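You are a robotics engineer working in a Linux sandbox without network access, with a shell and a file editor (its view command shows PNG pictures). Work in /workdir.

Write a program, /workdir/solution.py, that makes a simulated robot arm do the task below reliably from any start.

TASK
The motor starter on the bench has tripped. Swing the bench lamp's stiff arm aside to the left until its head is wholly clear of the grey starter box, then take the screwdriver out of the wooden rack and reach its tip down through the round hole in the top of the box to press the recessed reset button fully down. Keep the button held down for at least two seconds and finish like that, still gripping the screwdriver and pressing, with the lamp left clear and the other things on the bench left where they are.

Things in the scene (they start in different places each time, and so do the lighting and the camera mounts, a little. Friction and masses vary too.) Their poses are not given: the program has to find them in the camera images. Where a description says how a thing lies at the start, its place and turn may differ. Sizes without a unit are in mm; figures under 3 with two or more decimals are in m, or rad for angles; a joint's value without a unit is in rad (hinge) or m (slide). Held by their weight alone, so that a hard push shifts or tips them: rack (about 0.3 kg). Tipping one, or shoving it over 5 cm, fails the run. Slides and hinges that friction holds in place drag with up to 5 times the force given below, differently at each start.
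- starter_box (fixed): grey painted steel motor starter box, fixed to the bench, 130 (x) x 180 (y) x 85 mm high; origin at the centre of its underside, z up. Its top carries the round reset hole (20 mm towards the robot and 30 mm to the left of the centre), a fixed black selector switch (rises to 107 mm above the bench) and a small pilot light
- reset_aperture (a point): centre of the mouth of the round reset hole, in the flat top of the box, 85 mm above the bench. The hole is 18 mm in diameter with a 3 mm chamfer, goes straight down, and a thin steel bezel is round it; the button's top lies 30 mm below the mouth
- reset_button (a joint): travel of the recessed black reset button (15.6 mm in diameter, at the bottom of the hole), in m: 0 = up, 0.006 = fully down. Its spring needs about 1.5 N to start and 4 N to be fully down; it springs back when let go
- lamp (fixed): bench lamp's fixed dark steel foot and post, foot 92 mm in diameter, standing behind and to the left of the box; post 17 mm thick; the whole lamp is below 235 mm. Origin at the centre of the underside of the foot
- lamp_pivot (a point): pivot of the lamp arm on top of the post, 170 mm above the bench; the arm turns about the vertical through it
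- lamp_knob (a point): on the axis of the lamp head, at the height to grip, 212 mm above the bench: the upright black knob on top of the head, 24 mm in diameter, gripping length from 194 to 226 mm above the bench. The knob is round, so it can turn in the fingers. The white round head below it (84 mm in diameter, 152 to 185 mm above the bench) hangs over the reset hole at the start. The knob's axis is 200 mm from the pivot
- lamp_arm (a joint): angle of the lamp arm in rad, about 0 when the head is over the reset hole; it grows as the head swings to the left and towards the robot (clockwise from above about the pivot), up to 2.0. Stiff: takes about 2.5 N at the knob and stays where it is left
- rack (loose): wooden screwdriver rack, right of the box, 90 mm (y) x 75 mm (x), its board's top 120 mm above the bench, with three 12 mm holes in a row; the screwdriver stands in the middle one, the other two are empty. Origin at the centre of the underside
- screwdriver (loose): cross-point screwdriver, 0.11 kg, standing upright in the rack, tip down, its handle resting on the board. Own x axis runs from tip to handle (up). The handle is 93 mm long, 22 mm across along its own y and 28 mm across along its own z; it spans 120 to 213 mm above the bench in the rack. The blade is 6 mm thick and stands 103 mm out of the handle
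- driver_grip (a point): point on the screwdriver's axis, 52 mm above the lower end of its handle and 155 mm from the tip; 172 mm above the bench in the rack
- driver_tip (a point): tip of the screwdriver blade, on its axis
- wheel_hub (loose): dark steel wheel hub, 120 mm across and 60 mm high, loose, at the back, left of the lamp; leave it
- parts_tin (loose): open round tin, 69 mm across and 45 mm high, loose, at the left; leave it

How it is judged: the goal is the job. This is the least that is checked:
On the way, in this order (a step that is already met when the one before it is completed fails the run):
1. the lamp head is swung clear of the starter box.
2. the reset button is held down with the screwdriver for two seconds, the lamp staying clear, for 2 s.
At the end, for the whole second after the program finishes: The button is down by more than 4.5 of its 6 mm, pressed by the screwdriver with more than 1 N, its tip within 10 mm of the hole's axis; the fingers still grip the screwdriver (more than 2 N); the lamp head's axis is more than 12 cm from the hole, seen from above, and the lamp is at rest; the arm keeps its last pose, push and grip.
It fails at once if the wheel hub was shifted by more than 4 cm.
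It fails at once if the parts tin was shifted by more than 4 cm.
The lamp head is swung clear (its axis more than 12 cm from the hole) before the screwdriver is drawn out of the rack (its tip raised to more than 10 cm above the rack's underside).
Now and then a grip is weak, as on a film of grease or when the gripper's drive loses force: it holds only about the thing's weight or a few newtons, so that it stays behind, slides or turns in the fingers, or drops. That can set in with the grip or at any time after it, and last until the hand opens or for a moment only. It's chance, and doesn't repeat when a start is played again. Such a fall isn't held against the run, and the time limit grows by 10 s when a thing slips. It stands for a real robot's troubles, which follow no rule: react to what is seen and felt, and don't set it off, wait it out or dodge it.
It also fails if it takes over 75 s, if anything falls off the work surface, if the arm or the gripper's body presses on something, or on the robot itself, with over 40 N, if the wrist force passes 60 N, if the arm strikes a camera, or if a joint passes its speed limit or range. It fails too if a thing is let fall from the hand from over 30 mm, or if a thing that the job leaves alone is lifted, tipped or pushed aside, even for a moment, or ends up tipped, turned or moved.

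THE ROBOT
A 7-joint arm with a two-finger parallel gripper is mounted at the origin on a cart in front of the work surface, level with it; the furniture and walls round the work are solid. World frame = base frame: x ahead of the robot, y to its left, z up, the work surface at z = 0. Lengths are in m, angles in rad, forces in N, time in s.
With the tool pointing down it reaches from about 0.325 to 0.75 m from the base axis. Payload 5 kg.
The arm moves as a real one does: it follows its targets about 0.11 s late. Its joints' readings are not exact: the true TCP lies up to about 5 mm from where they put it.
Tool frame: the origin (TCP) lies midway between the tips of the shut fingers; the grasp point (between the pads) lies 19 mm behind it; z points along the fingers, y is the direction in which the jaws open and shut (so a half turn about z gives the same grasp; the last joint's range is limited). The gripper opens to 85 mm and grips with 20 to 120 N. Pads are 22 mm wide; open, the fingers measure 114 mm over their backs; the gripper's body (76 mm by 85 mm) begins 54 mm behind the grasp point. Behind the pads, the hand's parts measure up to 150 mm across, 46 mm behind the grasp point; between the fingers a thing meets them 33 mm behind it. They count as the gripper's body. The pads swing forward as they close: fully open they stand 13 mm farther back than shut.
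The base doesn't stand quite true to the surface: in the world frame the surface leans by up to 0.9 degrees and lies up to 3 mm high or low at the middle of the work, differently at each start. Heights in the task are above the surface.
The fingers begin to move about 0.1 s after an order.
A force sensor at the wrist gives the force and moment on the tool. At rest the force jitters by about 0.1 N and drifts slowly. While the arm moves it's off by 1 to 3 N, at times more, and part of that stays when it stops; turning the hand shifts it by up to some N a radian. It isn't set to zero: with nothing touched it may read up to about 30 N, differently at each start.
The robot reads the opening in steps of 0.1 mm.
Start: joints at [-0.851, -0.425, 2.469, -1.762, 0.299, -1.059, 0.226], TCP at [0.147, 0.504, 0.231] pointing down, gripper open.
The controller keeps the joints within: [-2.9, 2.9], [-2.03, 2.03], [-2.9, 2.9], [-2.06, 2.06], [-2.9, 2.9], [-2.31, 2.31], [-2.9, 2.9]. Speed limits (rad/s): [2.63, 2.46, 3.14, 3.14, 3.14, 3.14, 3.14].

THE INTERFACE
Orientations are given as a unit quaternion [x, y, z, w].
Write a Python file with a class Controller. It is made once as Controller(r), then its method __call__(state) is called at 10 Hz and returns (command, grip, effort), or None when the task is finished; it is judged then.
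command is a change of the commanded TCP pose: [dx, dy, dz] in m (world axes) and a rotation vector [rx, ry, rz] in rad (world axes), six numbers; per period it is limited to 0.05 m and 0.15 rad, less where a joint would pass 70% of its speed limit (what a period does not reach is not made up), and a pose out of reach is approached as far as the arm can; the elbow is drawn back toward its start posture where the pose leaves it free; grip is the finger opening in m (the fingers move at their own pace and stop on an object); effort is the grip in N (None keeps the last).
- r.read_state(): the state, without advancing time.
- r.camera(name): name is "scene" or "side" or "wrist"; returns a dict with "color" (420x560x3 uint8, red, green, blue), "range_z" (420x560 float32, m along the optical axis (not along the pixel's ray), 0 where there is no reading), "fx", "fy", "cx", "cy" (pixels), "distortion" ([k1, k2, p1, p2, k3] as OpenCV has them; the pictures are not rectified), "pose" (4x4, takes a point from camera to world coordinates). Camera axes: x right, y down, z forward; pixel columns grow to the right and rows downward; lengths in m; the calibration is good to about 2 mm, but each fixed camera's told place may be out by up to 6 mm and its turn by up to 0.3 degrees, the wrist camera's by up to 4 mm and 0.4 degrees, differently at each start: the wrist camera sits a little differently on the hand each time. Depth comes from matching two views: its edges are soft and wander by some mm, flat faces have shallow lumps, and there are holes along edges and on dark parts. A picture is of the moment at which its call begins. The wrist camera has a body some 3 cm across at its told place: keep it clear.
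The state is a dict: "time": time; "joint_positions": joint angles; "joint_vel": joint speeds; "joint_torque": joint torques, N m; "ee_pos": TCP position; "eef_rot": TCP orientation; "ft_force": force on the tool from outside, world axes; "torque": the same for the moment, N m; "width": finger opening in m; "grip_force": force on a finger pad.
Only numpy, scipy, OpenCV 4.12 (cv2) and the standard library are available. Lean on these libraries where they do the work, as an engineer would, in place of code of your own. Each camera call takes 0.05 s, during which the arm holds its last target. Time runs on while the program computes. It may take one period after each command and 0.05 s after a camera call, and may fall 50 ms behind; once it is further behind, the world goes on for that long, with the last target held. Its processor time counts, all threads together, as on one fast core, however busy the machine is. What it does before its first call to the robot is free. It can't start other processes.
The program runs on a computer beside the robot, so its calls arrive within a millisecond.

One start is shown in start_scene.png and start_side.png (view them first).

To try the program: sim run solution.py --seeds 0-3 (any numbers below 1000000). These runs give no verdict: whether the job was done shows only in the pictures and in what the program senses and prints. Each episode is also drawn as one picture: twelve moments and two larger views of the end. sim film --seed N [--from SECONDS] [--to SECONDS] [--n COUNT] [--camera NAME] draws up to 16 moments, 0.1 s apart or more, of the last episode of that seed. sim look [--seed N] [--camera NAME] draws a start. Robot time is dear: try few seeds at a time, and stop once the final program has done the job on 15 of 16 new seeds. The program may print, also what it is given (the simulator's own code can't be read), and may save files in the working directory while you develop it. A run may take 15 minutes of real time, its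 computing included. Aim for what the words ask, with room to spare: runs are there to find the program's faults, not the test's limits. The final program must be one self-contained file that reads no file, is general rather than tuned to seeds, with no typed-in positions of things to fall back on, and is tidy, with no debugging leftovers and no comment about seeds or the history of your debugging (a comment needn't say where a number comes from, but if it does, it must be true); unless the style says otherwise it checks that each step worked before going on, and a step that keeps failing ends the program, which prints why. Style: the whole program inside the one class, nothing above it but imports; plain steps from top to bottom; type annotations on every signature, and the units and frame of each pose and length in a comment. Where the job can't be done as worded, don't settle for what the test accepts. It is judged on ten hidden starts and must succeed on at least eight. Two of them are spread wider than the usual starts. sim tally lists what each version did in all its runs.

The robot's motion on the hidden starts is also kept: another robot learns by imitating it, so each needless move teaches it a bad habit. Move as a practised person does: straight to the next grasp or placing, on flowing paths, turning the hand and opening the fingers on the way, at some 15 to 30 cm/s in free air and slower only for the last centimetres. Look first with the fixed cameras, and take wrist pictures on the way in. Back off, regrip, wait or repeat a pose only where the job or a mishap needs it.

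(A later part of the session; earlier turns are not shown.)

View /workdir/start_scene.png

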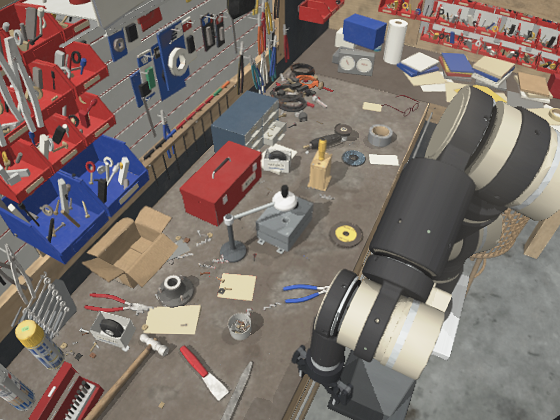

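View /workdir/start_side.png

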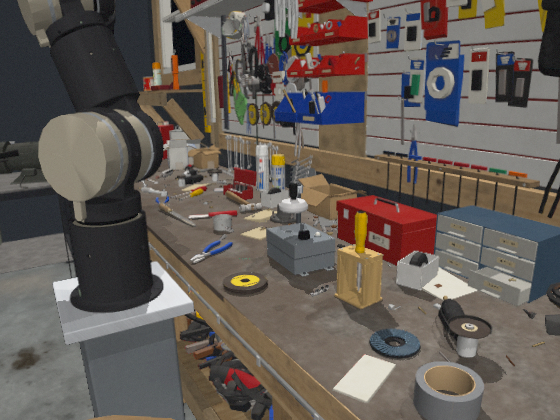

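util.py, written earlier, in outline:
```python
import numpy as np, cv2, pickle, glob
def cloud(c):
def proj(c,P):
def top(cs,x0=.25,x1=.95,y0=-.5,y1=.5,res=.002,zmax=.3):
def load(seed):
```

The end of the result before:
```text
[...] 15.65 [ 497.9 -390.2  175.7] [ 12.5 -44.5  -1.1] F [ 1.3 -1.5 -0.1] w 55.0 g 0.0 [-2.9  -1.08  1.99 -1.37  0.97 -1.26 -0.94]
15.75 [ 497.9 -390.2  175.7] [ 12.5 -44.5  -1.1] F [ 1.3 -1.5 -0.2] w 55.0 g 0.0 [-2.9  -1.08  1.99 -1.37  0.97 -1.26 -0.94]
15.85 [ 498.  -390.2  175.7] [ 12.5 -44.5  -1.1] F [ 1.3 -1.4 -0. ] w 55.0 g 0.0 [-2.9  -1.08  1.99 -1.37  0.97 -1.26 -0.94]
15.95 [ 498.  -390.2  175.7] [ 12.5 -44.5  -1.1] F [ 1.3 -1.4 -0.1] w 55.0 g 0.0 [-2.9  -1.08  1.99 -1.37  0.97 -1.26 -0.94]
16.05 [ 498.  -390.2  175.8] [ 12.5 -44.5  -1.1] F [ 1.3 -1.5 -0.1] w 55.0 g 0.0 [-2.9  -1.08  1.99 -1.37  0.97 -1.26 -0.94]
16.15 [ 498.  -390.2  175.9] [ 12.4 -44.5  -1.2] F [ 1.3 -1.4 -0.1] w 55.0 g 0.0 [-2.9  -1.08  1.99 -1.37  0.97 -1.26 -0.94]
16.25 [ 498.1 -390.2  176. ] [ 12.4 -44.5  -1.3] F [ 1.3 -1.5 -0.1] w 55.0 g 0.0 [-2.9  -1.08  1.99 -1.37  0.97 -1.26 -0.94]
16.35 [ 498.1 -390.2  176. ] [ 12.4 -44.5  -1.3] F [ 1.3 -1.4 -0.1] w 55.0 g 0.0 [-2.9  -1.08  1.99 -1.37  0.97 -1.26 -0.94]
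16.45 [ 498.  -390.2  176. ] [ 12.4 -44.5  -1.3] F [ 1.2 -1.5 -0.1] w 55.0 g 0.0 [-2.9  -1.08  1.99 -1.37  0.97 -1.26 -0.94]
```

```bash
cd /workdir; cat > km.py <<'E'
from util import *
from scipy.spatial.transform import Rotation as R
Q0=np.array([-0.851,-0.425,2.469,-1.762,0.299,-1.059,0.226])
LIM=np.array([2.9,2.03,2.9,2.06,2.9,2.31,2.9]);VM=np.array([2.63,2.46,3.14,3.14,3.14,3.14,3.14])
AX=np.array([[0,0,1],[0,1,0],[0,0,1],[0,-1,0],[0,0,1],[0,-1,0],[0,0,1.]])
OFF=np.array([[0,0,.3627],[0,.1105,.4212],[0,0,0],[0,-.0957,.3402],[0,0,0],[0,-.0692,.3729],[0,0,0]])
def fk(q):
    M=np.eye(3);p=np.zeros(3);a=[];o=[]
    for i in range(7):
        a.append(M@AX[i]);o.append(p);M=M@cv2.Rodrigues(AX[i]*q[i])[0];p=p+M@OFF[i]
    a=np.array(a);J=np.vstack([np.cross(a,p-np.array(o)).T,a.T])
    return p,M@np.diag([-1,-1,1.]),J
if __name__=='__main__':
    from scipy.optimize import least_squares
    logs=[pickle.load(open(f,'rb'))[0] for f in sorted(glob.glob('data/fly*'))]+[load(0)[0],load(1)[0]]
    X=[];Y=[];T=[]
    for lg in logs:
        S=[l[0] for l in lg]
        for a,b in zip(S,S[1:]):
            q=(a['joint_positions']+b['joint_positions'])/2
            if (abs(q)>LIM-.03).any():continue
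            p,M,J=fk(q);n=np.linalg.svd(J)[2][-1];n*=np.sign(n[2])
            X.append(n*(Q0-q));Y.append(n@(b['joint_positions']-a['joint_positions']));T.append(np.r_[a['time'],np.linalg.norm(b['ee_pos']-a['ee_pos']),n])
    X=np.array(X);Y=np.array(Y)
    w=np.linalg.lstsq(X,Y)[0];print(w,Y.std(),(Y-X@w).std())
    for x,y,t in list(zip(X,Y,T))[::5]:print(t.round(2),x.sum().round(3),x[2].round(3),y.round(4),(x@w).round(4))
E
python3 km.py
```

```text
[ 0.0014  0.0536  0.0126 -0.0914 -0.0017 -0.1007 -0.0038] 0.012320341100147647 0.011855020566674253
[ 0.    0.   -0.34  0.24  0.66 -0.01 -0.42  0.03  0.47] -0.0 -0.0 0.0001 -0.0
[ 0.65  0.02 -0.35  0.25  0.67 -0.02 -0.39  0.02  0.47] 0.0 0.029 -0.0015 -0.0004
[ 2.1   0.03 -0.65 -0.11  0.74  0.1   0.04  0.01  0.08] -0.357 -0.037 0.0018 -0.0011
[ 2.65  0.03 -0.41  0.2   0.72  0.01 -0.32 -0.01  0.42] -0.208 0.029 -0.0032 -0.0025
[ 3.25  0.   -0.35  0.23  0.69 -0.   -0.39  0.02  0.44] -0.129 0.011 -0.0012 -0.0021
[ 3.8   0.   -0.35  0.23  0.69 -0.   -0.39  0.02  0.44] -0.128 0.011 0.0004 -0.0021
[ 4.35  0.02 -0.32  0.26  0.68 -0.02 -0.4   0.03  0.46] -0.074 0.047 0.0018 -0.0018
[ 4.9   0.03 -0.25  0.31  0.64 -0.04 -0.45  0.07  0.48] 0.017 0.085 0.0071 -0.001
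[ 5.5   0.01 -0.2   0.32  0.63 -0.05 -0.49  0.1   0.46] 0.052 0.09 0.0091 -0.0003
[ 6.05  0.01 -0.17  0.31  0.64 -0.05 -0.52  0.13  0.42] 0.091 0.088 -0.0071 -0.0004
[ 6.6   0.   -0.14  0.32  0.63 -0.06 -0.54  0.15  0.4 ] 0.199 0.106 0.0005 -0.0007
[ 7.15  0.01 -0.15  0.32  0.62 -0.06 -0.54  0.15  0.41] 0.196 0.1 -0.0003 -0.0
[ 7.65  0.   -0.15  0.32  0.61 -0.06 -0.55  0.16  0.42] 0.193 0.089 0.0008 0.0011
[ 0.4   0.01 -0.34  0.25  0.66 -0.01 -0.4   0.02  0.47] -0.0 0.014 -0.0001 -0.0002
[ 2.35  0.02 -0.68 -0.23  0.66  0.14  0.13  0.06 -0.08] -0.665 -0.179 -0.0005 -0.0014
[ 2.9   0.02 -0.6  -0.    0.77  0.08 -0.07 -0.02  0.2 ] -0.62 -0.036 -0.0045 -0.0024
[ 3.45  0.   -0.52  0.1   0.77  0.05 -0.18 -0.03  0.31] -0.501 -0.011 -0.0027 -0.0028
[ 4.    0.01 -0.49  0.13  0.76  0.04 -0.22 -0.03  0.34] -0.444 0.008 -0.0017 -0.0028
[ 4.6   0.01 -0.36  0.24  0.71 -0.   -0.34  0.    0.43] -0.221 0.054 -0.0014 -0.0024
[ 5.15  0.02 -0.26  0.3   0.66 -0.03 -0.44  0.07  0.45] -0.035 0.065 0.0052 -0.0015
[ 0.    0.   -0.34  0.24  0.66 -0.01 -0.42  0.03  0.47] -0.0 -0.0 0.0 -0.0
[ 0.65  0.03 -0.37  0.24  0.69 -0.01 -0.35  0.01  0.45] -0.002 0.037 0.0013 -0.001
[ 1.15  0.03 -0.4   0.24  0.72 -0.   -0.29 -0.01  0.43] -0.002 0.077 0.0006 -0.0015
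[ 1.65  0.03 -0.5   0.14  0.77  0.02 -0.14 -0.04  0.33] -0.022 0.144 -0.0001 -0.0008
[ 2.15  0.03 -0.59  0.01  0.78  0.03 -0.   -0.02  0.19] -0.048 0.201 0.0133 0.0012
[ 2.65  0.02 -0.32  0.31  0.69 -0.02 -0.32 -0.06  0.47] 0.095 0.133 0.0002 -0.0012
[ 3.2   0.01 -0.31  0.3   0.66 -0.02 -0.39 -0.03  0.48] 0.12 0.062 -0.0003 -0.0014
[ 3.7   0.   -0.29  0.29  0.62 -0.03 -0.44 -0.01  0.51] 0.163 0.013 -0.0003 -0.0009
[ 4.2   0.01 -0.28  0.3   0.61 -0.03 -0.44 -0.01  0.51] 0.168 0.018 -0.0007 -0.0009
[ 4.7   0.02 -0.2   0.37  0.56 -0.06 -0.44  0.04  0.56] 0.309 0.092 0.0008 0.001
[ 5.2   0.01 -0.05  0.46  0.44 -0.09 -0.46  0.13  0.59] 0.468 0.148 -0.0005 0.0039
[ 5.75  0.   -0.01  0.48  0.41 -0.1  -0.46  0.18  0.59] 0.498 0.16 0.0001 0.0048
[ 6.25  0.01  0.19  0.54  0.25 -0.11 -0.48  0.15  0.58] 0.571 0.152 0.0051 0.0003
[ 6.75  0.02  0.3   0.52  0.1  -0.12 -0.54  0.11  0.56] 0.532 0.068 0.0009 -0.0003
[ 7.3   0.03 -0.12  0.41  0.54 -0.09 -0.47  0.06  0.55] 0.228 0.176 0.0196 -0.0011
[ 7.8   0.03 -0.25  0.29  0.66 -0.03 -0.47  0.07  0.44] -0.043 0.05 -0.0206 -0.0015
[ 0.45  0.03 -0.34  0.25  0.66 -0.02 -0.4   0.02  0.47] 0.001 0.031 0.0002 -0.0002
[ 0.95  0.03 -0.42  0.22  0.72 -0.01 -0.27 -0.02  0.42] 0.027 0.134 -0.0022 -0.0011
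[ 1.45  0.03 -0.58 -0.44  0.41  0.1   0.4   0.15 -0.33] 0.384 0.101 0.0232 0.0089
[ 1.95  0.03 -0.16  0.44  0.57 -0.08 -0.36 -0.23  0.52] -0.157 0.292 -0.0111 -0.0056
[ 2.45  0.01 -0.27  0.36  0.67 -0.1  -0.29 -0.26  0.43] -0.009 0.486 -0.0042 -0.0007
[ 3.    0.01 -0.3   0.34  0.67 -0.11 -0.29 -0.29  0.41] 0.015 0.553 -0.0038 -0.0011
[ 3.5   0.   -0.31  0.33  0.66 -0.11 -0.29 -0.31  0.4 ] 0.032 0.586 -0.0047 -0.0016
[ 4.    0.01 -0.35  0.3   0.68 -0.12 -0.27 -0.26  0.4 ] 0.12 0.614 -0.0041 -0.0003
[ 5.2   0.   -0.51  0.09  0.76 -0.16 -0.15 -0.08  0.32] 0.603 0.855 0.0006 0.0124
[ 5.75  0.02 -0.56  0.03  0.77 -0.14 -0.07 -0.03  0.26] 0.771 0.848 0.0024 0.0128
[ 6.25  0.02 -0.53  0.08  0.77 -0.15 -0.11 -0.06  0.29] 0.611 0.823 0.0271 0.0103
[ 6.8   0.03 -0.5   0.12  0.77 -0.14 -0.14 -0.08  0.31] 0.409 0.771 0.0238 0.0084
[ 7.3   0.03 -0.43  0.2   0.75 -0.14 -0.21 -0.15  0.36] 0.164 0.723 0.0207 0.0055
[ 7.8   0.02 -0.34  0.27  0.72 -0.15 -0.29 -0.25  0.36] -0.053 0.7 0.0065 0.0039
[ 8.35  0.01 -0.32  0.28  0.7  -0.15 -0.33 -0.29  0.34] -0.134 0.712 -0.0017 0.0033
[ 8.85  0.01 -0.32  0.28  0.68 -0.15 -0.34 -0.32  0.33] -0.19 0.726 -0.0028 0.0013
[ 9.35  0.   -0.32  0.28  0.68 -0.15 -0.34 -0.32  0.33] -0.173 0.736 -0.0019 0.0013
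[ 9.9   0.02 -0.33  0.27  0.7  -0.16 -0.33 -0.28  0.34] -0.092 0.733 -0.0003 0.0032
[10.45  0.02 -0.33  0.25  0.73 -0.16 -0.31 -0.25  0.34] -0.021 0.718 0.0059 0.0047
[10.95  0.02 -0.36  0.26  0.73 -0.14 -0.26 -0.21  0.37] -0.018 0.672 0.0082 0.0045
[11.5   0.02 -0.37  0.27  0.73 -0.12 -0.25 -0.2   0.38] -0.06 0.626 0.0085 0.0039
[12.05  0.01 -0.35  0.29  0.72 -0.12 -0.26 -0.21  0.39] -0.136 0.605 0.0073 0.0036
[12.6   0.01 -0.33  0.3   0.7  -0.12 -0.27 -0.25  0.4 ] -0.213 0.608 0.002 0.0025
[13.15  0.   -0.33  0.31  0.69 -0.12 -0.28 -0.26  0.4 ] -0.229 0.609 0.0009 0.0021
[13.65  0.   -0.33  0.31  0.69 -0.12 -0.28 -0.27  0.4 ] -0.241 0.612 0.0002 0.0018
[14.15  0.   -0.33  0.31  0.68 -0.12 -0.28 -0.28  0.39] -0.25 0.615 0.0 0.0014
[14.65  0.   -0.33  0.31  0.68 -0.12 -0.28 -0.28  0.39] -0.254 0.618 -0.0001 0.0013
[15.15  0.   -0.33  0.31  0.68 -0.12 -0.28 -0.28  0.39] -0.256 0.62 -0.0002 0.0012
[15.65  0.   -0.33  0.31  0.68 -0.12 -0.29 -0.29  0.39] -0.256 0.621 -0.0001 0.0011
[16.15  0.   -0.33  0.31  0.68 -0.12 -0.29 -0.28  0.39] -0.256 0.621 -0.0001 0.0011
[16.65  0.   -0.33  0.31  0.68 -0.12 -0.29 -0.28  0.39] -0.255 0.621 -0.0 0.0011
[17.15  0.   -0.33  0.31  0.68 -0.12 -0.29 -0.28  0.39] -0.255 0.621 -0.0 0.0011
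```

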